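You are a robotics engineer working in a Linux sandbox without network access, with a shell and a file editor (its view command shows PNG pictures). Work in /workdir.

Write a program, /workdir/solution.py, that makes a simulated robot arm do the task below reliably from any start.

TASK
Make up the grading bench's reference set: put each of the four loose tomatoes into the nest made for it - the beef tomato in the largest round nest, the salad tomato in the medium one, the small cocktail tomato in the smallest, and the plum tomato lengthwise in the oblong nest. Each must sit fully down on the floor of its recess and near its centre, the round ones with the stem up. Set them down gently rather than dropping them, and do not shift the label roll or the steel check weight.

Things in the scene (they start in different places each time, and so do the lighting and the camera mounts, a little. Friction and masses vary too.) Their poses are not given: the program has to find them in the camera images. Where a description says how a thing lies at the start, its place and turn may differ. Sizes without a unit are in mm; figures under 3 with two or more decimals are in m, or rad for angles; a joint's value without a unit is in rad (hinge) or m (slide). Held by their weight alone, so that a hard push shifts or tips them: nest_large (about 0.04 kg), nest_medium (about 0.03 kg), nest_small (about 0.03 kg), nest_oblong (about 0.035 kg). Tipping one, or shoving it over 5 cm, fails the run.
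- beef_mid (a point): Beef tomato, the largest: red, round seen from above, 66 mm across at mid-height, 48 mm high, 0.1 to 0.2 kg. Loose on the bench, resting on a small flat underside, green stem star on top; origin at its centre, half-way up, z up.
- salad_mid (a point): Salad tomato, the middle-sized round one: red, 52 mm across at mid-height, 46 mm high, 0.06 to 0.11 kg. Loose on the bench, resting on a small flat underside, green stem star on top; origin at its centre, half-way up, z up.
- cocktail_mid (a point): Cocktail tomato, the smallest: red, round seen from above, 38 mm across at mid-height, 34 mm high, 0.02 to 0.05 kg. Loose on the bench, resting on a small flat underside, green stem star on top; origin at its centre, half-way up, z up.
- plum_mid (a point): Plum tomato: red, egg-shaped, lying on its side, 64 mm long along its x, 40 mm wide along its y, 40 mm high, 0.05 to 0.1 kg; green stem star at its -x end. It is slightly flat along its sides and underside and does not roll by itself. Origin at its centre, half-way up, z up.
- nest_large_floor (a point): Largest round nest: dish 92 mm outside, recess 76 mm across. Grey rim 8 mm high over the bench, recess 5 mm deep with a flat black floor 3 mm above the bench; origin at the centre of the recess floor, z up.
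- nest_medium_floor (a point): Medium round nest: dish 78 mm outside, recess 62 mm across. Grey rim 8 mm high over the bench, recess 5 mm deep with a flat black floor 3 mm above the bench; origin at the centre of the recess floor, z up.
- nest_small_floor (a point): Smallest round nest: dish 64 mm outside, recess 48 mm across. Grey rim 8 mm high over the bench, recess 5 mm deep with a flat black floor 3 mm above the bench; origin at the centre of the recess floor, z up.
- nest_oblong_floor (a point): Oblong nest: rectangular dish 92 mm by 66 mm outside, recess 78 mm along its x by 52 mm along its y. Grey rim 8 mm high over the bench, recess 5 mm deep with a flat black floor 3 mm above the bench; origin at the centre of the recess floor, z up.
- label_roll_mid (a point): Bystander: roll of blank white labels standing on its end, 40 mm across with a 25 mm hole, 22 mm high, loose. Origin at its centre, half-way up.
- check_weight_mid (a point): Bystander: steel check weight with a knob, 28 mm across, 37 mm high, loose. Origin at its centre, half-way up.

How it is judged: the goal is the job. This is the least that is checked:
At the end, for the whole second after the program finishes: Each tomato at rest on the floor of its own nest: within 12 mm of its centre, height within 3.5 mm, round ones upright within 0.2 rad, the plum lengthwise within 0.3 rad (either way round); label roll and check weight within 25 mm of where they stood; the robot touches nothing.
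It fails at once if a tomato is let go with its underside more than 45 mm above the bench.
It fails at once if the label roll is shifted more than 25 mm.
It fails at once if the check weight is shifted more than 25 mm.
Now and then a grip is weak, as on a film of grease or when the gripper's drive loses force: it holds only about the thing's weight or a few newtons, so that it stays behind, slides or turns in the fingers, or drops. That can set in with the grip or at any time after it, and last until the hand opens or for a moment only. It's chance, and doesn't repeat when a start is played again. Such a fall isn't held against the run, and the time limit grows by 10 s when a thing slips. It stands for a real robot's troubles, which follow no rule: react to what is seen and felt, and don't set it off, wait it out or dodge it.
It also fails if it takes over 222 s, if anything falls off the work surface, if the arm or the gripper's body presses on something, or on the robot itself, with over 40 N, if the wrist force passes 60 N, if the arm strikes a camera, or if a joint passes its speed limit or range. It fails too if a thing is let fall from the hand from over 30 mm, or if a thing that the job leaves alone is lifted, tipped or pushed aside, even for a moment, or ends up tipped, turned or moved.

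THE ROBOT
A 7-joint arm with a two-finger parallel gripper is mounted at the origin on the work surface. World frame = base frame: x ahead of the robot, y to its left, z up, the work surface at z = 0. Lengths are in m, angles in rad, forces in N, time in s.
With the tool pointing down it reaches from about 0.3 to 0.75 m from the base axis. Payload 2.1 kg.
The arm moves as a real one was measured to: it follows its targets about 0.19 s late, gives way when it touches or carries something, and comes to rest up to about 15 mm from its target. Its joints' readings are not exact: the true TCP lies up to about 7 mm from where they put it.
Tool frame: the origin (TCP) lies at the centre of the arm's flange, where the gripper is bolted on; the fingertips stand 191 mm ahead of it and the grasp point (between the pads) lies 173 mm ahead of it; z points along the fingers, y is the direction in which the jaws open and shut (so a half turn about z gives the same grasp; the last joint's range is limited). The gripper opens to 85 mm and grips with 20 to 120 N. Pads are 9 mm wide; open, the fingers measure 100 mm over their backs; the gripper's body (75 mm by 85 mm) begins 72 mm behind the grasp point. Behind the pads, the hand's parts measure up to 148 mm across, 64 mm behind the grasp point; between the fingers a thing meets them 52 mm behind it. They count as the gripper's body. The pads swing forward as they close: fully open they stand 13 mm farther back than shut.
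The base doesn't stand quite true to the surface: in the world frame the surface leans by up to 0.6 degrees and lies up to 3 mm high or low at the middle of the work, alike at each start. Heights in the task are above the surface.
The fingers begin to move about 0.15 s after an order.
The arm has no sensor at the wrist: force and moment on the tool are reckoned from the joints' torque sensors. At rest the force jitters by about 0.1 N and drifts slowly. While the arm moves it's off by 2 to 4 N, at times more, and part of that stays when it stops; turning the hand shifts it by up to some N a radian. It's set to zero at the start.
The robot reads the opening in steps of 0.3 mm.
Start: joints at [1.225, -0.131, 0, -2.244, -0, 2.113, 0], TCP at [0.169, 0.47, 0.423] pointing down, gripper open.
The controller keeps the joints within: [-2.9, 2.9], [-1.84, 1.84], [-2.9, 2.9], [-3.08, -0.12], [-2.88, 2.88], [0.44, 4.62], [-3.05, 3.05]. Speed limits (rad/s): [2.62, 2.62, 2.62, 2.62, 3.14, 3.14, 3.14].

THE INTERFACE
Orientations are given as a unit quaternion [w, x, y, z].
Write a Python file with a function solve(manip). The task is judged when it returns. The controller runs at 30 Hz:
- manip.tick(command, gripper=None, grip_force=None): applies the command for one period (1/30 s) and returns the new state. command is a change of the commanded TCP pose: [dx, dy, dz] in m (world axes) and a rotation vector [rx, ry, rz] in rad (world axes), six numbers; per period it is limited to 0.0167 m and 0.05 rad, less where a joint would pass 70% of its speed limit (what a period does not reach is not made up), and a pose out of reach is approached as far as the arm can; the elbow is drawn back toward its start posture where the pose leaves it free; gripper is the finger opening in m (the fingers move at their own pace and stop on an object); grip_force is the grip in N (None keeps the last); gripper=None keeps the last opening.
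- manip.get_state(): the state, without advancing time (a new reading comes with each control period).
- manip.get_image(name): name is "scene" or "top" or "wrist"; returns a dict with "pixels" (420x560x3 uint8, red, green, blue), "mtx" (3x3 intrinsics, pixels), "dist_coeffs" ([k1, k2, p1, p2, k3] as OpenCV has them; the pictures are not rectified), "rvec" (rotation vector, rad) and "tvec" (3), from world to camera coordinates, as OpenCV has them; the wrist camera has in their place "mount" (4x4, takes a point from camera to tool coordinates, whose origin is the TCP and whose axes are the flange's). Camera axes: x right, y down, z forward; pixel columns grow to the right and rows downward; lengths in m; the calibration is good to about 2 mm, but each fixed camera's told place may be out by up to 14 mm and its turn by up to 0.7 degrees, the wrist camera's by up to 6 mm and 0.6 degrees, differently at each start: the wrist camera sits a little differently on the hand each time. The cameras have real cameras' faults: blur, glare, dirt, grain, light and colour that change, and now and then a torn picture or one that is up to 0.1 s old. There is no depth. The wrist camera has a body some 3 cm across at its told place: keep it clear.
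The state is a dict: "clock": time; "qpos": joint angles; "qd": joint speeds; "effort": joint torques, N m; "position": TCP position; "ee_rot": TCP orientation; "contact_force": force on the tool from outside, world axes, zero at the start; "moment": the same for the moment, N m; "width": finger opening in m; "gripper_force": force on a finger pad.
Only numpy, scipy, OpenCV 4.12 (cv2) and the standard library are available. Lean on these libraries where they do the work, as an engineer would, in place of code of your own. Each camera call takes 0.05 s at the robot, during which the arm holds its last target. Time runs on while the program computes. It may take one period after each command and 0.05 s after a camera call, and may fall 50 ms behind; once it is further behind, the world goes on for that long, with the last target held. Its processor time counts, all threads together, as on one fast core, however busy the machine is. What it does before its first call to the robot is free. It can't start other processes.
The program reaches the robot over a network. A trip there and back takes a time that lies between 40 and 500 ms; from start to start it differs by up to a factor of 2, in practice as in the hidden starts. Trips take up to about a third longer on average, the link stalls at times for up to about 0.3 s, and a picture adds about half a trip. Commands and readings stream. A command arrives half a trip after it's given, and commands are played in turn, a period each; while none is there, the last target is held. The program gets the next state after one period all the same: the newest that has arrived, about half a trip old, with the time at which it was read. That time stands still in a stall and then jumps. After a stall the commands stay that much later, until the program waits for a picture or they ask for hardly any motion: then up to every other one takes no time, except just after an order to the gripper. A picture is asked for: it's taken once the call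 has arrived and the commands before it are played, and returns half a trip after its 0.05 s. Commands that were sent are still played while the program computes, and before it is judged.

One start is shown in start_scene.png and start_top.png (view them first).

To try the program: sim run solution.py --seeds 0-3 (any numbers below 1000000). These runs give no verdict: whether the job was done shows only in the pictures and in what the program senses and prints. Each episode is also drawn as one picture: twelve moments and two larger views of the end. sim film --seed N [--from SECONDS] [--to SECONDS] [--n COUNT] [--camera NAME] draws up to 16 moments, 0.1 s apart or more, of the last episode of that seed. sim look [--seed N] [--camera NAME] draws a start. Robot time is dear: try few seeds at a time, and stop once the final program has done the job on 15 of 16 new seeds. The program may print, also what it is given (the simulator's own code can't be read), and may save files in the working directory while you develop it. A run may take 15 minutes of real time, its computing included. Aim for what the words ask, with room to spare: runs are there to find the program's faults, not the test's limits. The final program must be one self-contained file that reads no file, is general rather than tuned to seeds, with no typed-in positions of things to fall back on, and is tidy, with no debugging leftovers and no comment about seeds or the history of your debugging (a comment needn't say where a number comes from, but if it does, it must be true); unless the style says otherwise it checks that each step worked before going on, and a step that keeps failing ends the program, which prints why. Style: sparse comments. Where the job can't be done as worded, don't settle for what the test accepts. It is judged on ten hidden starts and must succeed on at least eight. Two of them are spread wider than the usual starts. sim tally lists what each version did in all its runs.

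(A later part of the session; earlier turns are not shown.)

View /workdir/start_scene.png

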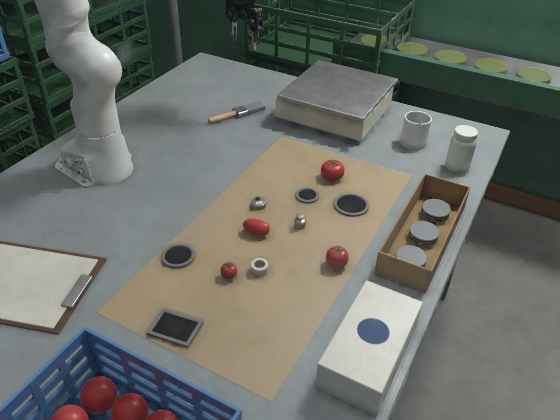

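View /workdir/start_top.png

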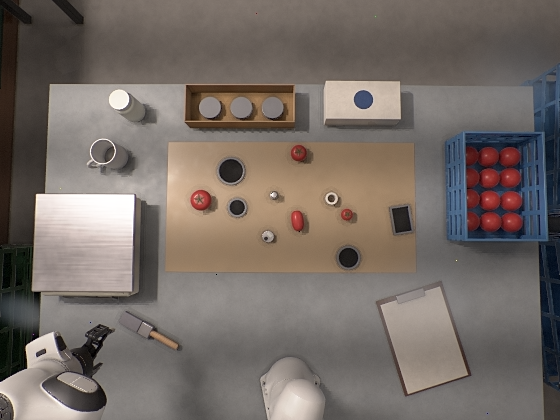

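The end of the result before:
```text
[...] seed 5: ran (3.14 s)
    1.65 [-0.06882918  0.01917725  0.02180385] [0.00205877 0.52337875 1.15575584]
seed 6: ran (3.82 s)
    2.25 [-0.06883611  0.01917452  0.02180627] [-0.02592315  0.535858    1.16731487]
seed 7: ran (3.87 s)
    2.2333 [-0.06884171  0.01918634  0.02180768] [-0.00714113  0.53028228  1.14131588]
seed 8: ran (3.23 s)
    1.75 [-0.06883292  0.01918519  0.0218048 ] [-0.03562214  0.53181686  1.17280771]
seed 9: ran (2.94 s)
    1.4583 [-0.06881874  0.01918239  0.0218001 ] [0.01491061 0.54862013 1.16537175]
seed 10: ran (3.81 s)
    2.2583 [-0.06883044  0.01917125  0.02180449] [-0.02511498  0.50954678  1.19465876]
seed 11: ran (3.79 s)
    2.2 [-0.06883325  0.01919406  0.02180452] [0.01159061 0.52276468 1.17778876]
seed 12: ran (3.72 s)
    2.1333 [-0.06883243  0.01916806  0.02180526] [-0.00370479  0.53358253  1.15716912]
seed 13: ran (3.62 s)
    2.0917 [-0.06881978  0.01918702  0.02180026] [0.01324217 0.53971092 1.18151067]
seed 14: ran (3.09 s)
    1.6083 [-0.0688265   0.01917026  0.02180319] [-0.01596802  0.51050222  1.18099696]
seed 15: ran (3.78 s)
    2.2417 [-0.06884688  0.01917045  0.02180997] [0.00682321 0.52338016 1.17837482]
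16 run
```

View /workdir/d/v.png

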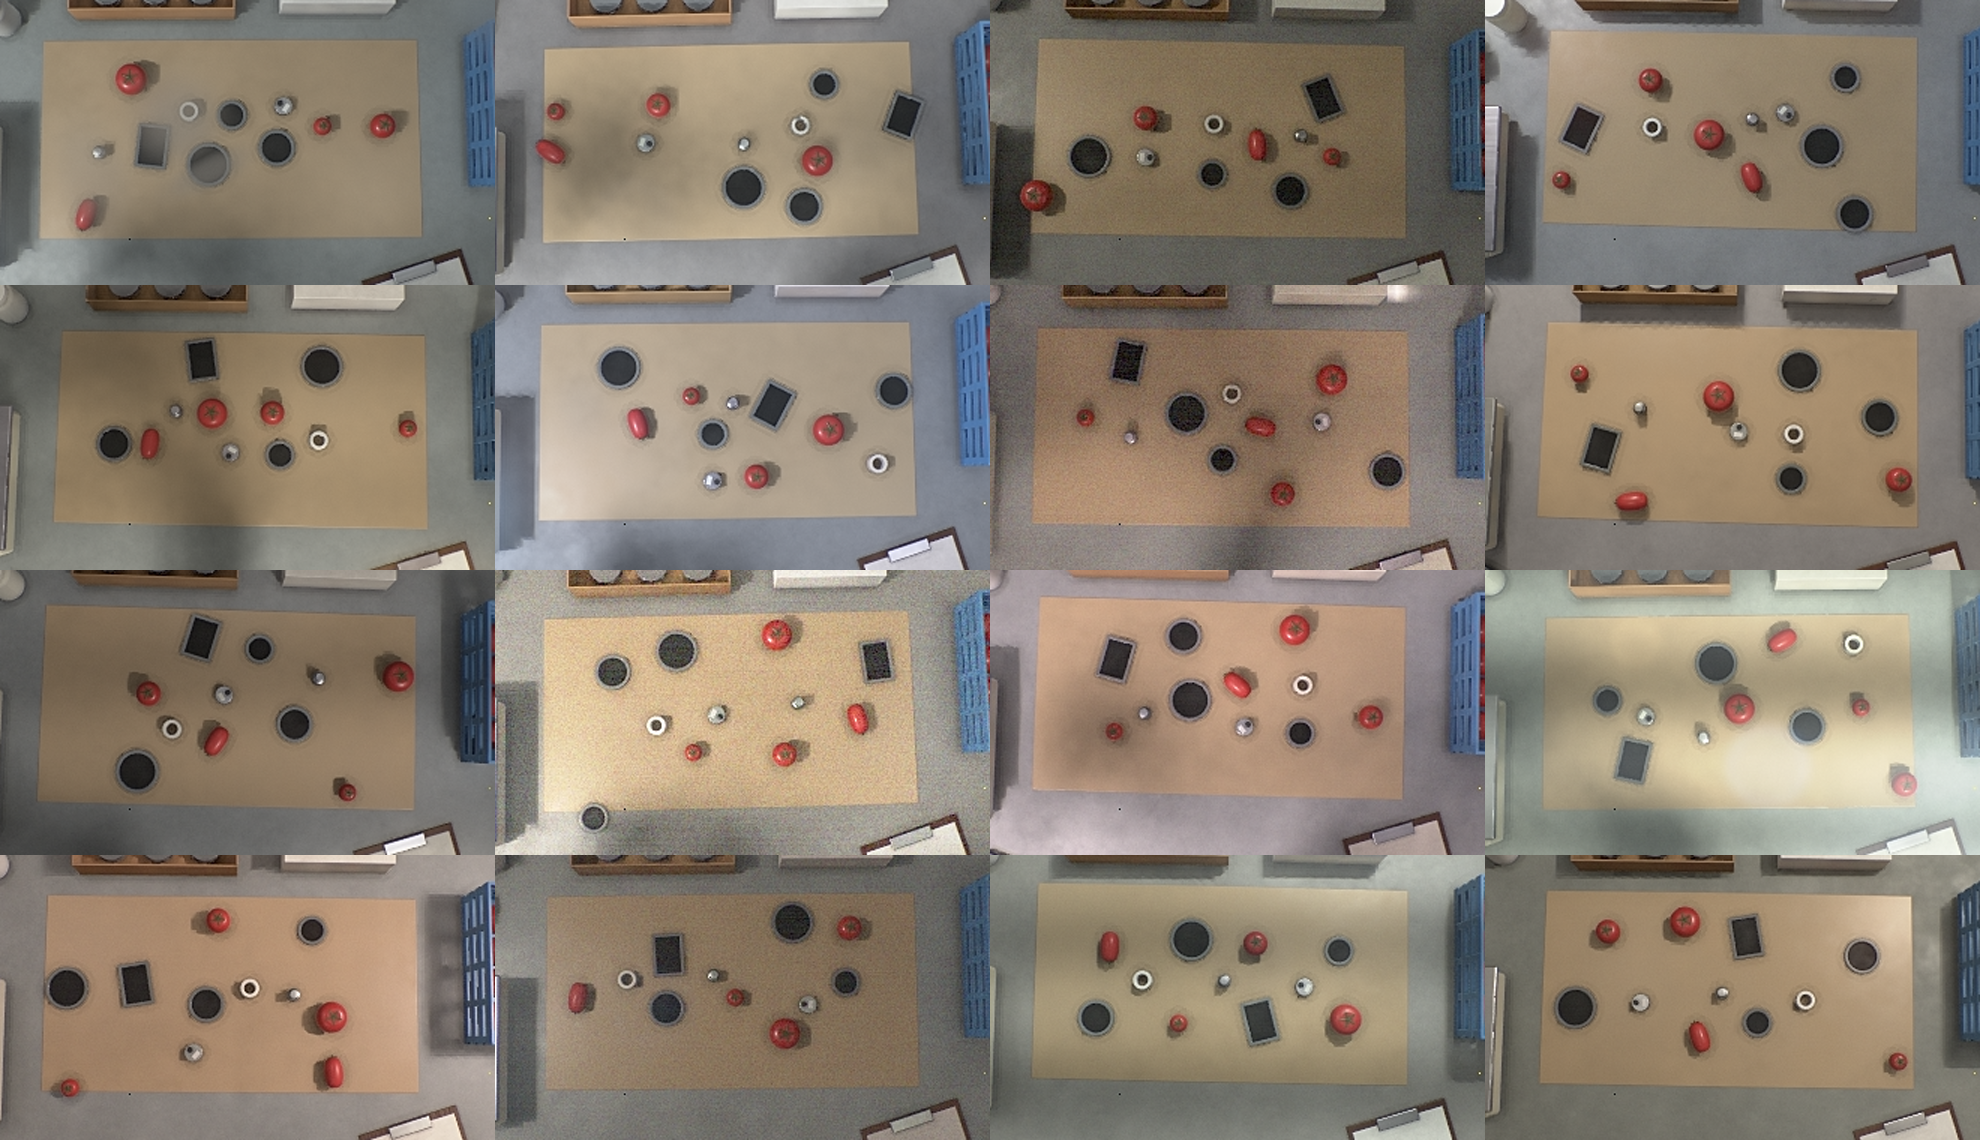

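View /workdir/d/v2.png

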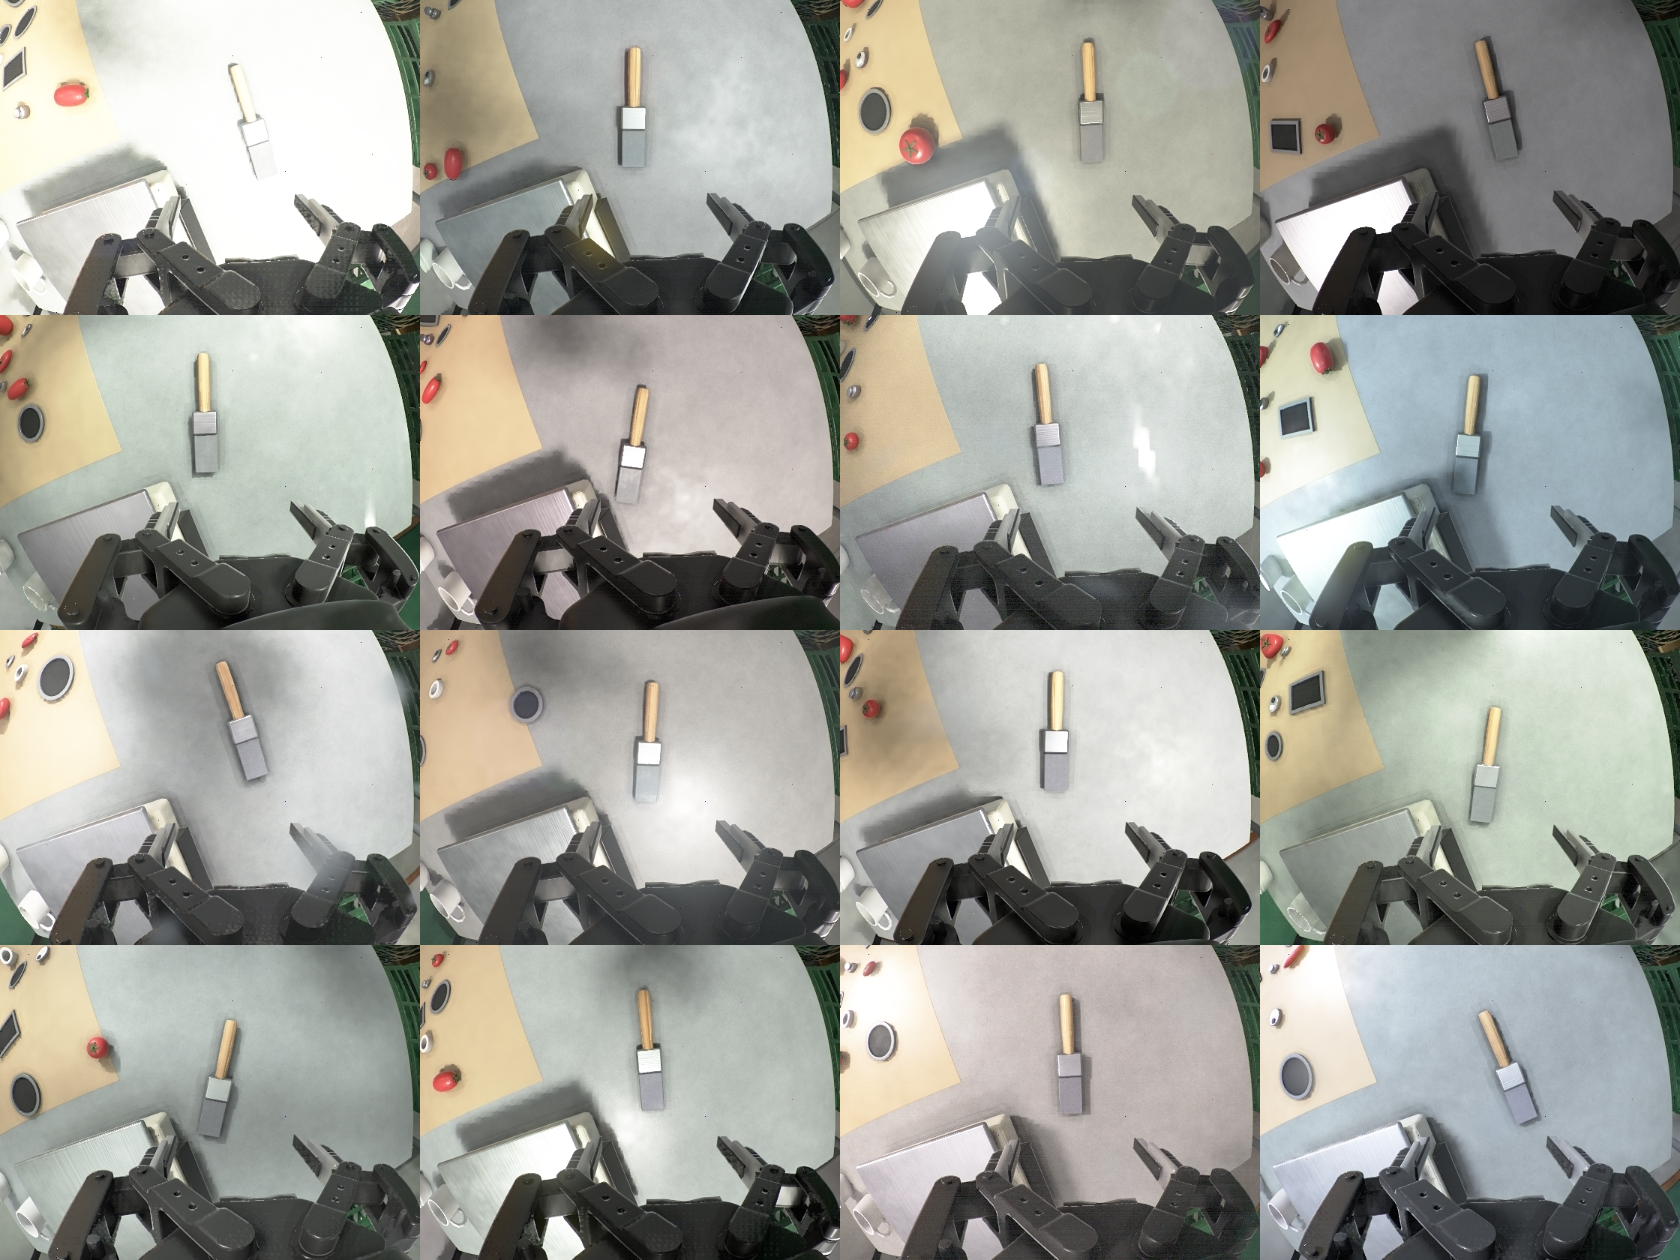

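```bash
cd /workdir; cat > probe.py <<'E'
import numpy as np, cv2, pickle, time
from scipy.spatial.transform import Rotation as Ro
def rot(s): w,x,y,z=s['ee_rot']; return Ro.from_quat([x,y,z,w])
def down(yaw): return Ro.from_euler('z',yaw)*Ro.from_euler('x',np.pi)
def solve(m):
    s=m.get_state(); P=s['position'].copy(); R=rot(s); ims=[]
    def move(p,r,T):
        nonlocal P,R
        p0,r0=P.copy(),R; rv=(r*r0.inv()).as_rotvec(); n=int(T*30)
        for i in range(1,n+1):
            u=.5-.5*np.cos(np.pi*i/n); pn=p0+u*(np.array(p)-p0); rn=Ro.from_rotvec(u*rv)*r0
            d=np.r_[pn-P,(rn*R.inv()).as_rotvec()]; P,R=pn,rn; m.tick(d)
    def snap(n='wrist'):
        if n=='wrist':
            for i in range(20): m.tick(np.zeros(6))
        im=m.get_image(n); ims.append((n,im,m.tick(np.zeros(6))))
    snap('top')
    for yaw,T in ((1.45,2.2),(0,1.7),(-1.45,1.7)):
        move([.55,0,.42],down(yaw),T); snap()
    pickle.dump(ims,open('d/sv_%d.pk'%int(time.time()*1000),'wb'))
E
sim run probe.py --seeds 0,1,2,6,9,11 | grep -v -e drawn; python3 -c "
import pickle,cv2,numpy as np,glob
D=[pickle.load(open(f,'rb')) for f in sorted(glob.glob('d/sv_*'))]
cv2.imwrite('d/v.png',np.vstack([np.hstack([v[1]['pixels'][:330,:,::-1] for v in d[1:]]) for d in D]))
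"
```

View /workdir/d/v.png

```text
seed 0: ran (12.74 s)
  peaks (forces smoothed over 0.04 s; joint_speed as a share of its limit): {'wrist_N': 1.25, 'joint_speed': 0.42}
seed 1: ran (12.44 s)
  peaks (forces smoothed over 0.04 s; joint_speed as a share of its limit): {'wrist_N': 1.12, 'joint_speed': 0.42}
seed 2: ran (12.93 s)
  peaks (forces smoothed over 0.04 s; joint_speed as a share of its limit): {'wrist_N': 1.12, 'joint_speed': 0.42}
seed 6: ran (13.04 s)
  peaks (forces smoothed over 0.04 s; joint_speed as a share of its limit): {'wrist_N': 1.17, 'joint_speed': 0.42}
seed 9: ran (11.54 s)
  peaks (forces smoothed over 0.04 s; joint_speed as a share of its limit): {'wrist_N': 1.14, 'joint_speed': 0.42}
seed 11: ran (13.04 s)
  peaks (forces smoothed over 0.04 s; joint_speed as a share of its limit): {'wrist_N': 1.12, 'joint_speed': 0.42}
6 run
```

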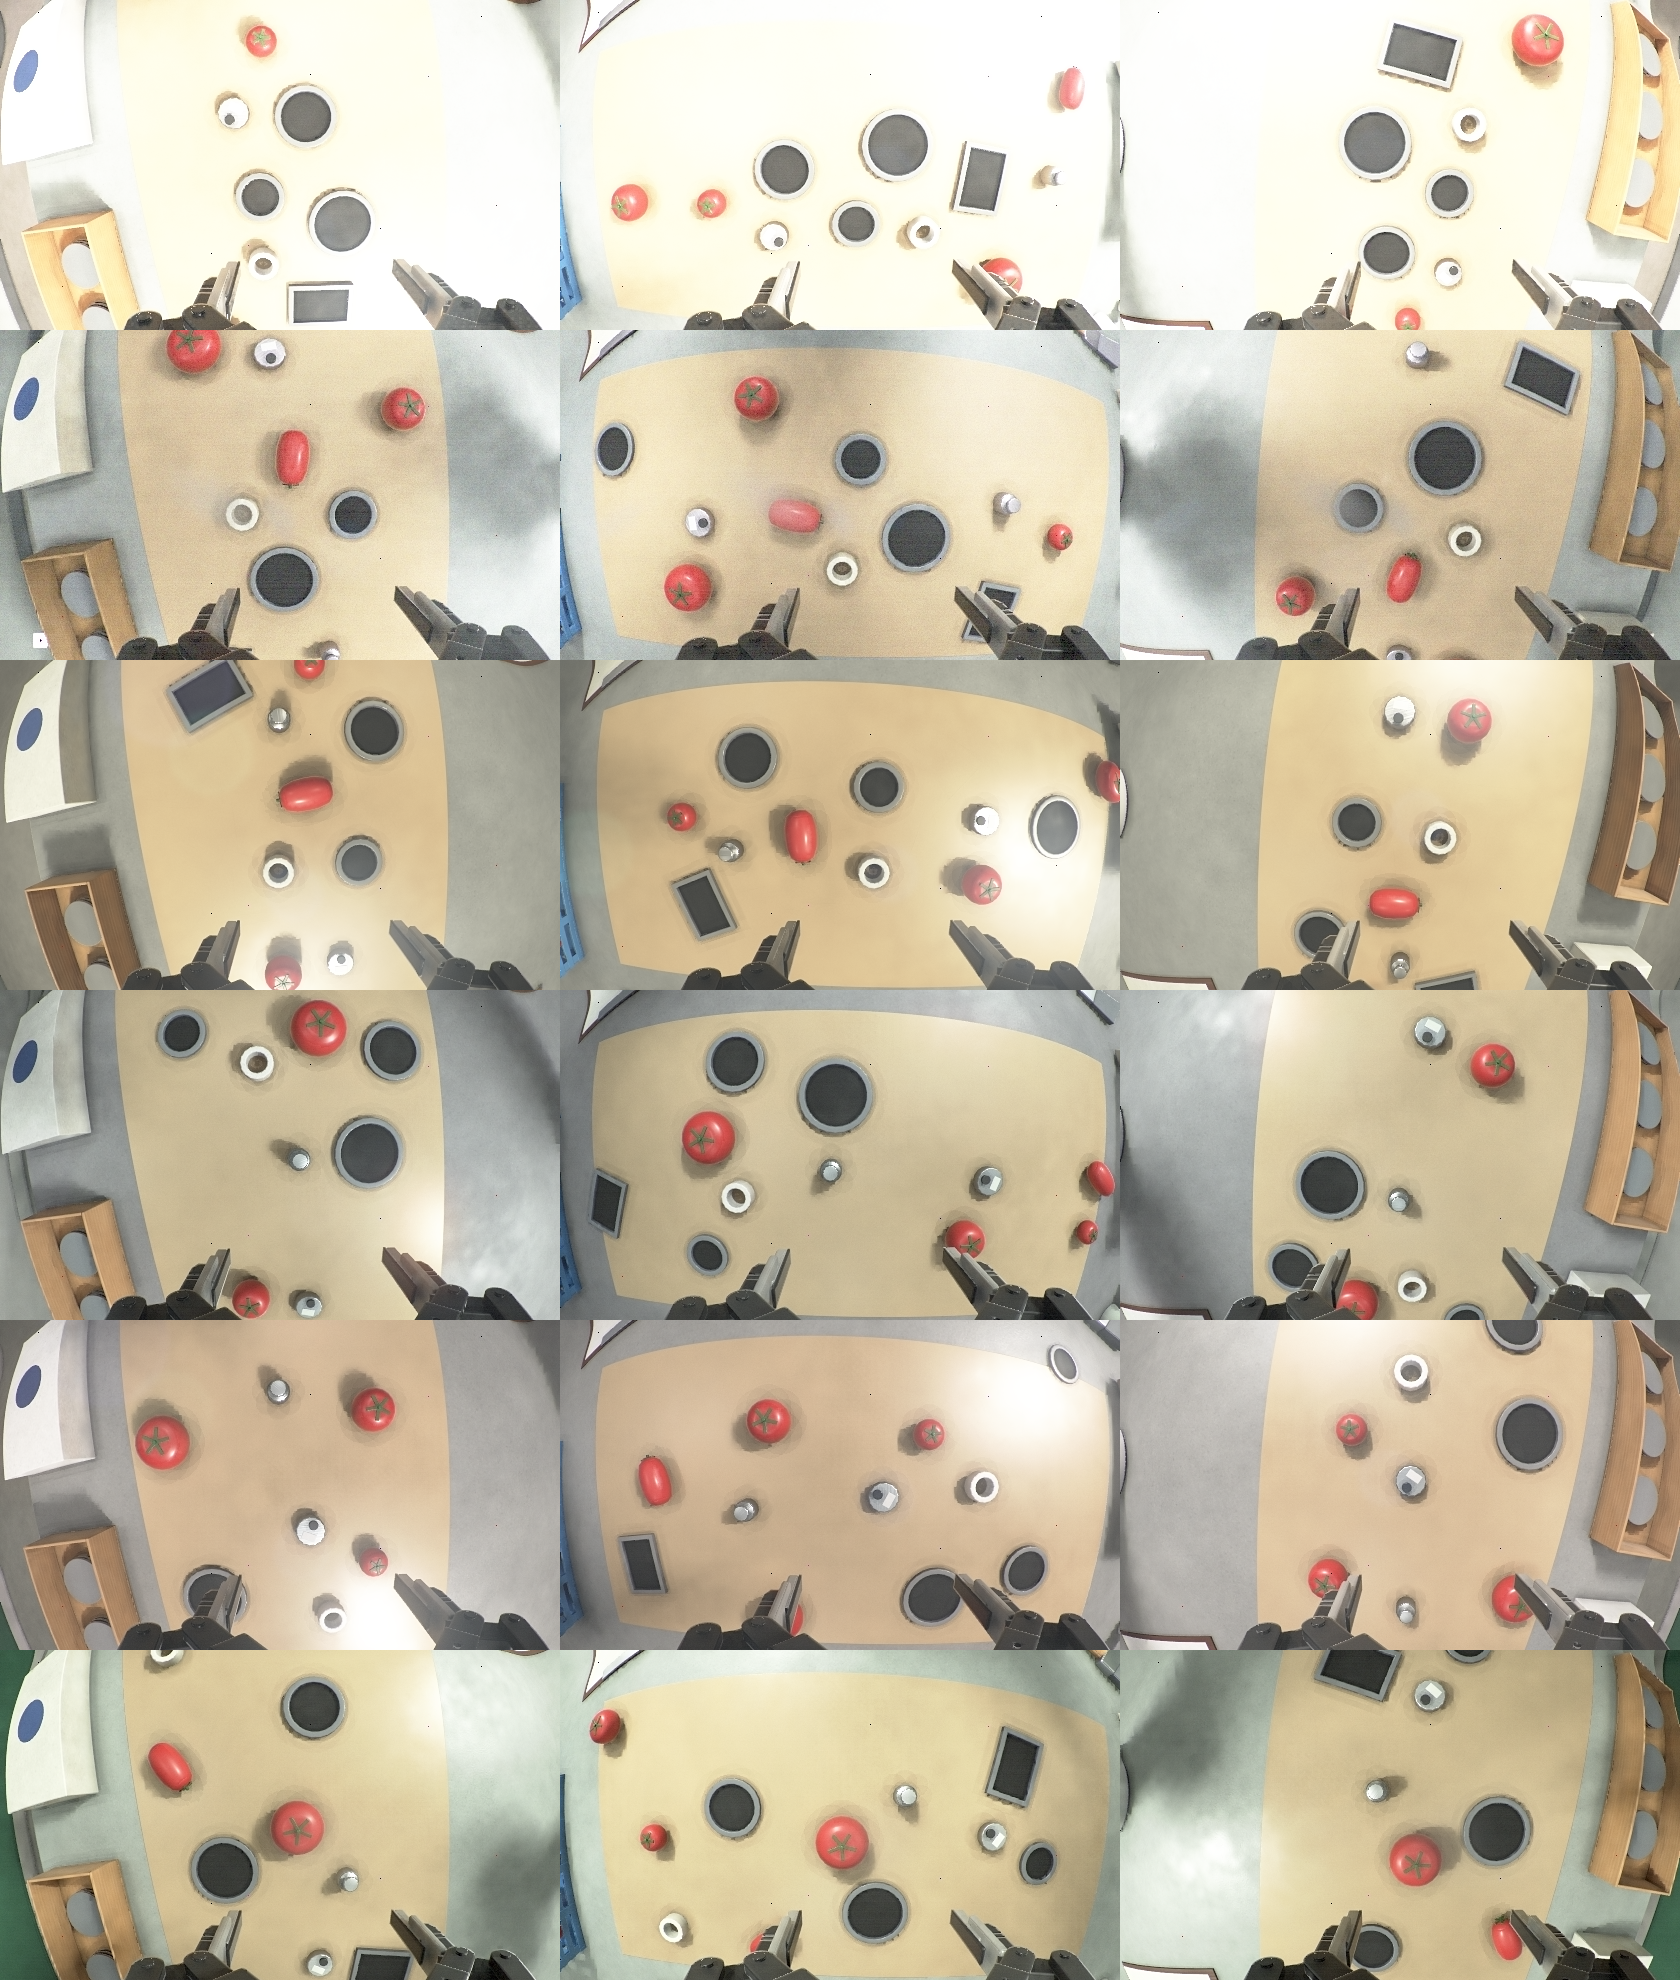

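```bash
cd /workdir; cat > part1.py <<'E'
"""Put each of four tomatoes into its own nest.

The top camera and three wrist views map the bench; the wrist views, taken with the hand
turned about one axis, also calibrate the wrist camera. Each tomato and nest is then measured
from close by, and the tomato is carried low around the other things, set down by feel and
checked in a last picture.
"""
from collections import deque
from dataclasses import dataclass

import cv2
import numpy as np
from scipy import ndimage, optimize, sparse
from scipy.spatial.transform import Rotation

cv2.setNumThreads(1)

# Length, width, height.
TOMATO = {"beef": (0.066, 0.066, 0.048), "salad": (0.052, 0.052, 0.046),
          "cocktail": (0.038, 0.038, 0.034), "plum": (0.064, 0.040, 0.040)}
# Length and width of the recess for each tomato.
RECESS = {"beef": (0.076, 0.076), "salad": (0.062, 0.062),
          "cocktail": (0.048, 0.048), "plum": (0.078, 0.052)}
FLOOR_Z, RECESS_Z, RIM_WIDTH = 0.003, 0.006, 0.008
BYSTANDER_RADIUS = 0.023
GRASP, TIP, MAX_OPENING = 0.173, 0.191, 0.085
RATE = 30


class Failure(Exception):
    """A step went wrong."""


def unit(angle):
    return np.array([np.cos(angle), np.sin(angle)])


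def half_turn(angle):
    """Wrap to within a quarter turn of zero."""
    return (angle + np.pi / 2) % np.pi - np.pi / 2


def transform(rotation, position):
    matrix = np.eye(4)
    matrix[:3, :3], matrix[:3, 3] = rotation.as_matrix(), position
    return matrix


def attitude(state):
    return Rotation.from_quat(np.roll(state["ee_rot"], -1))


# ---------------------------------------------------------------- pictures

@dataclass
class Grid:
    """A raster on the bench: columns run along x, rows along y."""
    origin: np.ndarray
    step: float
    size: tuple

    @classmethod
    def around(cls, centre, half, step):
        half = np.broadcast_to(half, 2)
        return cls(np.asarray(centre) - half, step, tuple(int(n) + 1 for n in 2 * half / step))

    def world(self, cells):
        return self.origin + np.asarray(cells, float) * self.step

    def cell(self, points):
        return (np.asarray(points) - self.origin) / self.step

    def points(self):
        return self.world(np.dstack(np.meshgrid(*map(np.arange, self.size))))

    def sample(self, layer, points):
        cells = self.cell(np.reshape(points, (-1, 2)))
        return ndimage.map_coordinates(layer, cells.T[::-1], order=1, mode="nearest")


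BENCH = Grid.around((0.52, 0.0), (0.32, 0.5), 0.002)


class View:
    """A picture with the pose of its camera."""

    def __init__(self, image, state=None, mount=None):
        self.pixels = cv2.medianBlur(image["pixels"], 3)
        self.mtx = np.asarray(image["mtx"], float)
        self.dist = np.asarray(image["dist_coeffs"], float)
        self.clear = np.ones(self.pixels.shape[:2], np.uint8)
        if state is None:
            self.pose = np.linalg.inv(transform(Rotation.from_rotvec(np.ravel(image["rvec"])),
                                                np.ravel(image["tvec"])))
        else:
            mount = np.asarray(image["mount"]) if mount is None else mount
            self.tool = transform(attitude(state), state["position"])
            self.pose = self.tool @ mount
            self._hide_hand(mount, state["width"])

    def _hide_hand(self, mount, width):
        def project(points):
            local = (np.array(points) - mount[:3, 3]) @ mount[:3, :3]
            pixels = cv2.projectPoints(local, np.zeros(3), np.zeros(3), self.mtx, self.dist)[0]
            return pixels.reshape(-1, 2).astype(np.int32)

        self.clear[project([(-0.022, 0, 0.115)])[0, 1]:] = 0
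        for side in (-1, 1):
            corners = [(x, side * (width / 2 + y), z) for x in (-0.014, 0.014)
                       for y, z in ((-0.006, TIP), (0.013, TIP), (-0.006, 0.13), (0.026, 0.13))]
            cv2.fillConvexPoly(self.clear, cv2.convexHull(project(corners)), 0)

    def flatten(self, grid, z):
        """The picture laid onto the plane at height z, and where it is unobstructed."""
        plane = np.array([[grid.step, 0, grid.origin[0]], [0, grid.step, grid.origin[1]], [0, 0, z]])
        plane[:, 2] -= self.pose[:3, 3]
        maps = cv2.initUndistortRectifyMap(self.mtx, self.dist, np.linalg.inv(self.pose[:3, :3].T @ plane),
                                           np.eye(3), grid.size, cv2.CV_32FC1)
        flat = cv2.remap(self.pixels, *maps, cv2.INTER_LINEAR, borderMode=cv2.BORDER_REPLICATE)
        return flat.astype(np.float32), cv2.remap(self.clear, *maps, cv2.INTER_NEAREST) > 0

    def slide(self, points, z_from, z_to):
        """Move points along their lines of sight from one height to another."""
        eye = self.pose[:3, 3]
        return eye[:2] + (points - eye[:2]) * (eye[2] - z_to) / (eye[2] - z_from)


@dataclass
class Sighting:
    kind: str
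    name: str
    point: np.ndarray
    angle: float
    scale: float
    quality: float
    view: View
    outline: np.ndarray

    @property
    def xy(self):
        return self.point[:2]


def outlines(mask, clear, grid):
    """Convex outlines of the blobs that are wholly in sight, with the share that each one fills."""
    inner = cv2.erode(clear.astype(np.uint8), np.ones((3, 3)), borderValue=0)
    for contour in cv2.findContours(mask.astype(np.uint8), cv2.RETR_LIST, cv2.CHAIN_APPROX_NONE)[0]:
        if not 0.08 < len(contour) * grid.step < 0.5:
            continue
        area = -cv2.contourArea(contour, oriented=True)
        if 0.0005 < area * grid.step ** 2 < 0.008 and inner[contour[:, 0, 1], contour[:, 0, 0]].all():
            hull = cv2.convexHull(contour)
            yield grid.world(hull[:, 0]), area / cv2.contourArea(hull)


def shape_of(outline):
    """Centre, axes and direction of the ellipse that has the outline's moments."""
    middle = outline.mean(0)
    m = cv2.moments(np.float32((outline - middle) * 1000))
    variances, axes = np.linalg.eigh(np.array([[m["mu20"], m["mu11"]], [m["mu11"], m["mu02"]]]) / m["m00"])
    centre = middle + np.array([m["m10"], m["m01"]]) / m["m00"] / 1000
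    return centre, 4 * np.sqrt(variances[::-1]) / 1000, np.arctan2(axes[1, 1], axes[0, 1])


def slope_along(layer, grid, outline, centre):
    """Change of a layer across the outline, outward, at its weaker parts."""
    along = np.linspace(0, 1, 4, endpoint=False)[:, None, None]
    points = (outline + along * (np.roll(outline, 1, 0) - outline)).reshape(-1, 2)
    out = points - centre
    out *= 0.002 / np.linalg.norm(out, axis=1, keepdims=True)
    change = grid.sample(layer, points + out) - grid.sample(layer, points - out)
    return (change.mean() + np.percentile(change, 25)) / 2


def redness(flat):
    red, green, blue = cv2.split(flat)
    return (red - green - 0.8 * np.maximum(green - blue, 0)) / (red + green + 20)


def find_tomatoes(view, grid, bench_z=0.0):
    z = bench_z + 0.021
    flat, clear = view.flatten(grid, z)
    red = cv2.GaussianBlur(redness(flat), (0, 0), 0.8)
    found = []
    for level in (0.04, 0.06, 0.085, 0.115, 0.15, 0.2, 0.26, 0.33):
        for outline, fill in outlines(red > level, clear, grid):
            if fill < 0.6:
                continue
            centre = shape_of(outline)[0]
            edge = -slope_along(red, grid, outline, centre)
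            # Undo the stretch of a ball seen at a slant.
            sight = np.r_[centre, z] - view.pose[:3, 3]
            away = unit(np.arctan2(sight[1], sight[0]))
            squeeze = 1 + sight[2] / np.linalg.norm(sight)
            _, size, angle = shape_of(outline - squeeze * np.outer((outline - centre) @ away, away))
            size += grid.step * 0.6
            for name, (length, width, height) in TOMATO.items():
                misfit = np.abs(size - (length, width)) * (1 - 1.5 * squeeze if name == "plum" else 1, 1)
                if misfit.max() < 0.007 and edge > 0.015:
                    mid = bench_z + height / 2
                    found.append(Sighting("tomato", name, np.r_[view.slide(centre, z, mid), mid], angle,
                                          size[1] / width, edge * (1 - misfit.max() / 0.02), view,
                                          view.slide(outline, z, mid)))
    return distinct(found)


def find_nests(view, grid, bench_z=0.0):
    z = bench_z + RECESS_Z
    flat, clear = view.flatten(grid, z)
    light = cv2.GaussianBlur(np.log(flat.max(2) + 10), (0, 0), 0.7)
    found = []
    for level in np.arange(light[clear].min() + 0.1, light[clear].max(), 0.08):
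        for outline, fill in outlines(light < level, clear, grid):
            if fill < 0.93:
                continue
            centre, size, angle = shape_of(outline)
            size += grid.step * 0.6
            box = np.prod(cv2.minAreaRect(np.float32(outline * 1000))[1])
            square = cv2.contourArea(np.float32(outline * 1000)) / box > 0.87
            if square:
                size *= np.sqrt(3) / 2
            for name, recess in RECESS.items():
                if square != (name == "plum") or np.abs(size - recess).max() > 0.0055:
                    continue
                # The outside of a dish is as big as the next recess, but has the pale rim within it.
                core, border, rim = (np.median(grid.sample(light, centre + (outline - centre) * k))
                                     for k in (0.5, 1 - 0.009 / recess[1], 1 + 0.009 / recess[1]))
                edge = slope_along(light, grid, outline, centre)
                if edge > 0.07 and border - core < 0.3 * (rim - core):
                    found.append(Sighting("nest", name, np.r_[centre, z], angle, np.mean(size / recess),
                                          edge, view, outline))
    return distinct(found)


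def distinct(sightings):
    """The best sighting at each place."""
    kept = []
    for s in sorted(sightings, key=lambda s: -s.quality):
        if all(np.linalg.norm(s.xy - k.xy) > 0.025 for k in kept):
            kept.append(s)
    return kept


def find_mat(view):
    """Corners of the tan mat on which the work lies."""
    flat, _ = view.flatten(BENCH, 0.0)
    red, green, blue = cv2.split(cv2.GaussianBlur(flat, (0, 0), 2))
    tan = np.uint8(np.clip(128 + 400 * (red + green - 2 * blue) / (red + green + 2 * blue + 20), 0, 255))
    tan = np.clip(tan, *np.percentile(tan, (15, 85))).astype(np.uint8)
    mask = cv2.threshold(tan, 0, 1, cv2.THRESH_OTSU)[1]
    mask = cv2.morphologyEx(mask, cv2.MORPH_OPEN, np.ones((13, 13), np.uint8))
    contours = cv2.findContours(mask, cv2.RETR_EXTERNAL, cv2.CHAIN_APPROX_SIMPLE)[0]
    largest = max(map(cv2.contourArea, contours))
    parts = np.vstack([c for c in contours if cv2.contourArea(c) > 0.3 * largest])
    return BENCH.world(cv2.boxPoints(cv2.minAreaRect(parts)))


def depth_in(polygon, xy):
    return cv2.pointPolygonTest(np.float32(polygon * 1000), tuple(np.float64(xy) * 1000), True) / 1000


def find_things(view, mat, bench_z=0.0):
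    things = find_tomatoes(view, BENCH, bench_z) + find_nests(view, BENCH, bench_z)
    return [s for s in things if depth_in(mat, s.xy) > -0.075]


def agree(sightings):
    """For each tomato and nest, the sightings that back the most convincing place for it."""
    groups = [[t for t in sightings if (t.kind, t.name) == (s.kind, s.name)
               and np.linalg.norm(t.xy - s.xy) < 0.04] for s in sightings]
    things = {}
    for group in sorted(groups, key=lambda g: -sum(s.quality for s in g)):
        first = group[0]
        if all(np.linalg.norm(first.xy - s.xy) > 0.03 for g in things.values() for s in g
               if s.view is first.view or s.kind == first.kind):
            things.setdefault((first.kind, first.name), group)
    return things


def calibrate(groups, mount):
    """Fit the wrist camera's mount and the bench's height to things seen in several wrist views."""
    sightings = [(i, s) for i, group in enumerate(groups) for s in group]
    index = np.array([i for i, _ in sightings])
    tools = np.array([s.view.tool for _, s in sightings])
    rays = np.array([np.linalg.solve(s.view.pose, np.r_[s.point, 1])[:3] for _, s in sightings])
    heights = np.array([s.point[2] for _, s in sightings])
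    scales = np.array([s.scale for _, s in sightings])
    is_nest = np.array([s.kind == "nest" for _, s in sightings])
    noise = np.where(is_nest, 0.0004, 0.0006) * (np.linalg.norm(rays, axis=1) / 0.4) ** 3
    prior = np.array([0.004, 0.004, 0.002, 0.006, 0.006, 0.001, 0.006, 0.006, 0.006])
    middle = tools[0, :2, 3]

    def mounted(x):
        return transform(Rotation.from_rotvec(x[3:6]) * Rotation.from_matrix(mount[:3, :3]),
                         mount[:3, 3] + x[:3])

    def residuals(x):
        poses = tools @ mounted(x)
        eyes, sights = poses[:, :3, 3], np.einsum("nij,nj->ni", poses[:, :3, :3], rays)
        places = x[9:].reshape(-1, 2)[index]
        reach = (heights + x[6] + (places - middle) @ x[7:9] - eyes[:, 2]) / sights[:, 2]
        miss = eyes[:, :2] + reach[:, None] * sights[:, :2] - places
        return np.r_[(miss / noise[:, None]).ravel(), (reach * scales - 1)[is_nest] / 0.02, x[:9] / prior]

    start = np.r_[np.zeros(9), np.ravel([group[0].xy for group in groups])]
    fit = optimize.least_squares(residuals, start, loss="soft_l1", f_scale=2, x_scale=0.001)
    print("CAL", np.round(fit.x[:9] * 1e3, 1), "rms", np.round(np.sqrt(np.mean(fit.fun ** 2)), 2), len(sightings), np.round(np.sqrt(np.diag(np.linalg.inv(fit.jac.T @ fit.jac)))[:9]*1e3,1))  # DEV
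    return mounted(fit.x), fit.x[6], fit.x[9:].reshape(-1, 2)


def oddness(view):
    """How much paler or greyer than its surroundings each spot of the bench is; NaN if unseen."""
    flat, clear = view.flatten(BENCH, 0.018)
    flat = cv2.GaussianBlur(flat, (0, 0), 1)
    ground = cv2.medianBlur(np.uint8(flat), 51).astype(np.float32)
    change = np.log((flat + 15) / (ground + 15))
    odd = np.maximum(change[..., 2] - change[..., :2].mean(2), 0) + 0.5 * np.maximum(change.min(2), 0)
    return np.where(clear, odd, np.nan)
E
cat > t1.py <<'E'
from part1 import *
import pickle,glob,time
np.set_printoptions(suppress=True,precision=1,linewidth=200)
for f in sorted(glob.glob('d/start_*')):
    d=pickle.load(open(f,'rb')); v=View(d['top']); t=time.process_time(); mat=find_mat(v); S=find_things(v,mat)
    print(round(time.process_time()-t,2),mat.min(0)*1e3,mat.max(0)*1e3,len(agree(S)),' '.join(f'{s.kind[0]}{s.name[0]}:{s.scale:.2f}/{s.quality:.2f}' for s in sorted(S,key=lambda s:s.kind+s.name)))
rows=[]
for f in sorted(glob.glob('d/sv_*')):
    d=pickle.load(open(f,'rb')); top=View(d[0][1]); mat=find_mat(top); V=[View(x[1],x[2]) for x in d[1:]]; A=[]
    for v in V:
        S=find_things(v,mat); A+=S
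        print('  ',' '.join(f'{s.kind[0]}{s.name[0]}:{s.scale:.2f}/{s.quality:.2f}' for s in sorted(S,key=lambda s:s.kind+s.name)))
    T=agree(A); m,z,pl=calibrate(list(T.values()),np.array(d[1][1]['mount']))
    rows.append(np.hstack([np.uint8(np.clip(np.nan_to_num(oddness(v),nan=.1)*600,0,255)).T[::-1,::-1] for v in [top]+V]))
cv2.imwrite('d/v.png',np.vstack(rows))
E
python3 t1.py
```

View /workdir/d/v.png

```text
0.05 [ 338.4 -399.9] [768.9 407. ] 7 nb:1.01/0.13 nc:1.01/0.36 ns:1.00/0.50 tb:0.99/0.15 tc:0.99/0.15 tp:0.99/0.10 ts:0.97/0.16
0.06 [ 326. -376.] [744. 430.] 8 nb:0.99/0.51 nc:0.96/0.50 np:0.97/0.46 ns:0.98/0.50 tb:0.99/0.16 tc:0.96/0.13 tp:1.01/0.13 ts:1.00/0.15
0.05 [ 348. -400.] [770. 434.] 8 nb:1.01/0.59 nc:0.99/0.55 np:1.01/0.51 ns:0.99/0.58 tb:0.97/0.16 tc:0.95/0.13 tp:1.00/0.15 ts:0.98/0.16
0.06 [ 338. -410.] [758. 392.] 8 nb:1.00/0.60 nc:1.00/0.54 np:1.00/0.51 ns:1.00/0.58 tb:0.99/0.18 tc:0.97/0.15 tp:1.01/0.17 ts:0.98/0.18
0.08 [ 323.3 -394.7] [748.4 400.6] 8 nb:0.99/0.55 nc:1.00/0.51 np:0.98/0.49 ns:0.99/0.53 tb:0.97/0.16 tc:0.99/0.15 tp:0.97/0.16 ts:1.00/0.17
0.07 [ 331.3 -397.3] [757.  400.2] 8 nb:1.00/0.46 nc:0.99/0.43 np:0.98/0.41 ns:1.00/0.44 tb:0.99/0.16 tc:1.00/0.14 tp:1.02/0.13 ts:0.97/0.17
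0.07 [ 327.8 -407.2] [755.6 396.6] 8 nb:1.00/0.51 nc:0.98/0.59 np:0.99/0.51 ns:0.99/0.55 tb:0.97/0.16 tc:0.98/0.13 tp:0.99/0.15 ts:1.00/0.15
0.05 [ 333.7 -402.4] [758.6 397.1] 8 nb:1.00/0.57 nc:0.98/0.56 np:0.98/0.51 ns:1.00/0.54 tb:0.98/0.17 tc:0.94/0.14 tp:0.97/0.17 ts:0.98/0.16
0.05 [ 334.9 -409.1] [759.  393.8] 8 nb:0.99/0.60 nc:0.98/0.68 np:0.99/0.57 ns:1.01/0.55 tb:1.00/0.18 tc:0.96/0.16 tp:1.01/0.15 ts:1.00/0.19
0.05 [ 345.3 -395.1] [773.3 406.9] 8 nb:1.00/0.46 nc:0.99/0.38 nc:0.96/0.10 np:0.98/0.42 ns:1.01/0.48 tb:0.99/0.17 tc:0.97/0.12 tp:0.99/0.16 ts:0.98/0.16
0.05 [ 333.7 -396.2] [755.5 402. ] 8 nb:1.00/0.57 nc:0.97/0.63 np:0.99/0.48 ns:1.00/0.55 tb:0.99/0.18 tc:0.98/0.13 tp:0.97/0.16 ts:0.96/0.15
0.04 [ 320. -400.] [740. 398.] 8 nb:0.99/0.28 nc:1.03/0.25 np:1.02/0.21 ns:1.00/0.20 tb:0.98/0.12 tc:0.98/0.09 tp:1.02/0.11 ts:0.97/0.07
0.05 [ 330. -388.] [756. 408.] 8 nb:0.99/0.56 nc:0.99/0.55 np:1.00/0.51 ns:1.00/0.52 tb:0.97/0.17 tc:1.00/0.14 tp:1.01/0.16 ts:0.98/0.17
0.05 [ 346. -392.] [770. 408.] 8 nb:1.00/0.40 nc:0.99/0.40 np:1.01/0.38 ns:1.01/0.37 tb:0.99/0.16 tc:1.02/0.12 tp:1.00/0.12 ts:0.99/0.14
0.05 [ 328.9 -389.3] [755.7 412.7] 8 nb:1.00/0.45 nc:1.01/0.39 np:0.99/0.38 ns:0.99/0.49 tb:0.98/0.16 tc:1.02/0.14 tp:1.02/0.15 ts:1.00/0.15
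0.05 [ 334. -394.] [756. 408.] 8 nb:1.00/0.51 nc:0.99/0.48 np:1.01/0.41 ns:1.02/0.40 tb:0.99/0.18 tc:0.93/0.14 tp:0.98/0.16 ts:0.98/0.17
   nb:1.01/0.42 nc:1.03/0.49 ns:1.02/0.55 tc:0.99/0.14
   nb:1.01/0.49 nc:1.03/0.52 np:1.02/0.43 ns:1.01/0.55 tc:1.00/0.14 tp:0.98/0.07 ts:0.99/0.14
   nb:1.01/0.52 nc:1.02/0.54 np:1.04/0.45 tb:0.98/0.13
CAL [-3.1  0.5  0.5  1.6 -0.9 -0.   6.   1.8 -1.4] rms 0.4 15 [1.9 1.7 2.  4.3 4.8 1.  2.9 5.8 5.4]
   nc:1.01/0.58 tp:0.94/0.16 ts:0.98/0.15
   nb:0.98/0.45 nc:1.01/0.57 ns:1.01/0.54 tc:0.92/0.12 tp:0.99/0.10 ts:1.00/0.17
   nb:1.02/0.59 nc:1.02/0.26 np:1.03/0.50 tp:1.01/0.18
CAL [-0.9  1.5  0.5 -0.3 -1.9  0.   4.8  3.  -1.3] rms 0.65 13 [2.  1.8 1.9 4.5 4.9 1.  3.2 6.  5.5]
   nc:1.01/0.35 np:0.99/0.29 ns:1.00/0.56 tp:1.01/0.17
   nb:1.02/0.38 nc:1.03/0.53 ns:1.00/0.53 tc:0.96/0.16 tp:1.01/0.17
   nc:1.01/0.52 ts:0.99/0.10
CAL [-3.1  1.7  0.3 -1.9 -2.1  0.   3.   0.4  1.6] rms 0.41 11 [2.1 1.8 1.9 4.4 5.1 1.  3.2 5.9 5.5]
   nb:1.02/0.54 nc:1.02/0.63 ns:1.02/0.61 tb:0.98/0.21
   nb:1.02/0.63 np:0.99/0.42 ns:1.00/0.63 tb:0.99/0.21 tc:0.95/0.13 tp:1.02/0.12
   nb:1.01/0.65 ts:0.98/0.19
CAL [-2.8 -2.7  0.3  3.9 -0.6 -0.   3.   0.3 -0.8] rms 0.43 12 [2.  1.7 1.9 4.1 5.  1.  3.2 5.9 5.6]
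   tb:0.99/0.18 ts:0.99/0.18
   nc:1.05/0.31 np:1.03/0.37 tc:1.00/0.12 tp:1.00/0.17 ts:0.99/0.18
   nb:1.02/0.54 tc:0.97/0.13
CAL [ 1.1  2.1  0.7 -2.5  1.3  0.   7.4 -0.8 -0.1] rms 0.38 9 [2.  2.1 2.  5.2 5.3 1.  4.2 5.9 5.6]
   ns:1.02/0.69 tb:0.98/0.15 tp:1.02/0.21
   nc:1.02/0.61 np:1.00/0.56 ns:1.00/0.66 tb:1.01/0.17 tc:0.97/0.15 ts:0.99/0.16
   nb:1.02/0.60 nc:1.02/0.12 tb:0.98/0.16
CAL [-4.7  1.5  0.4 -6.4 -1.6 -0.   3.6  1.1  2. ] rms 0.45 11 [2.1 2.  1.9 5.2 5.3 1.  3.5 6.  5.7]
```

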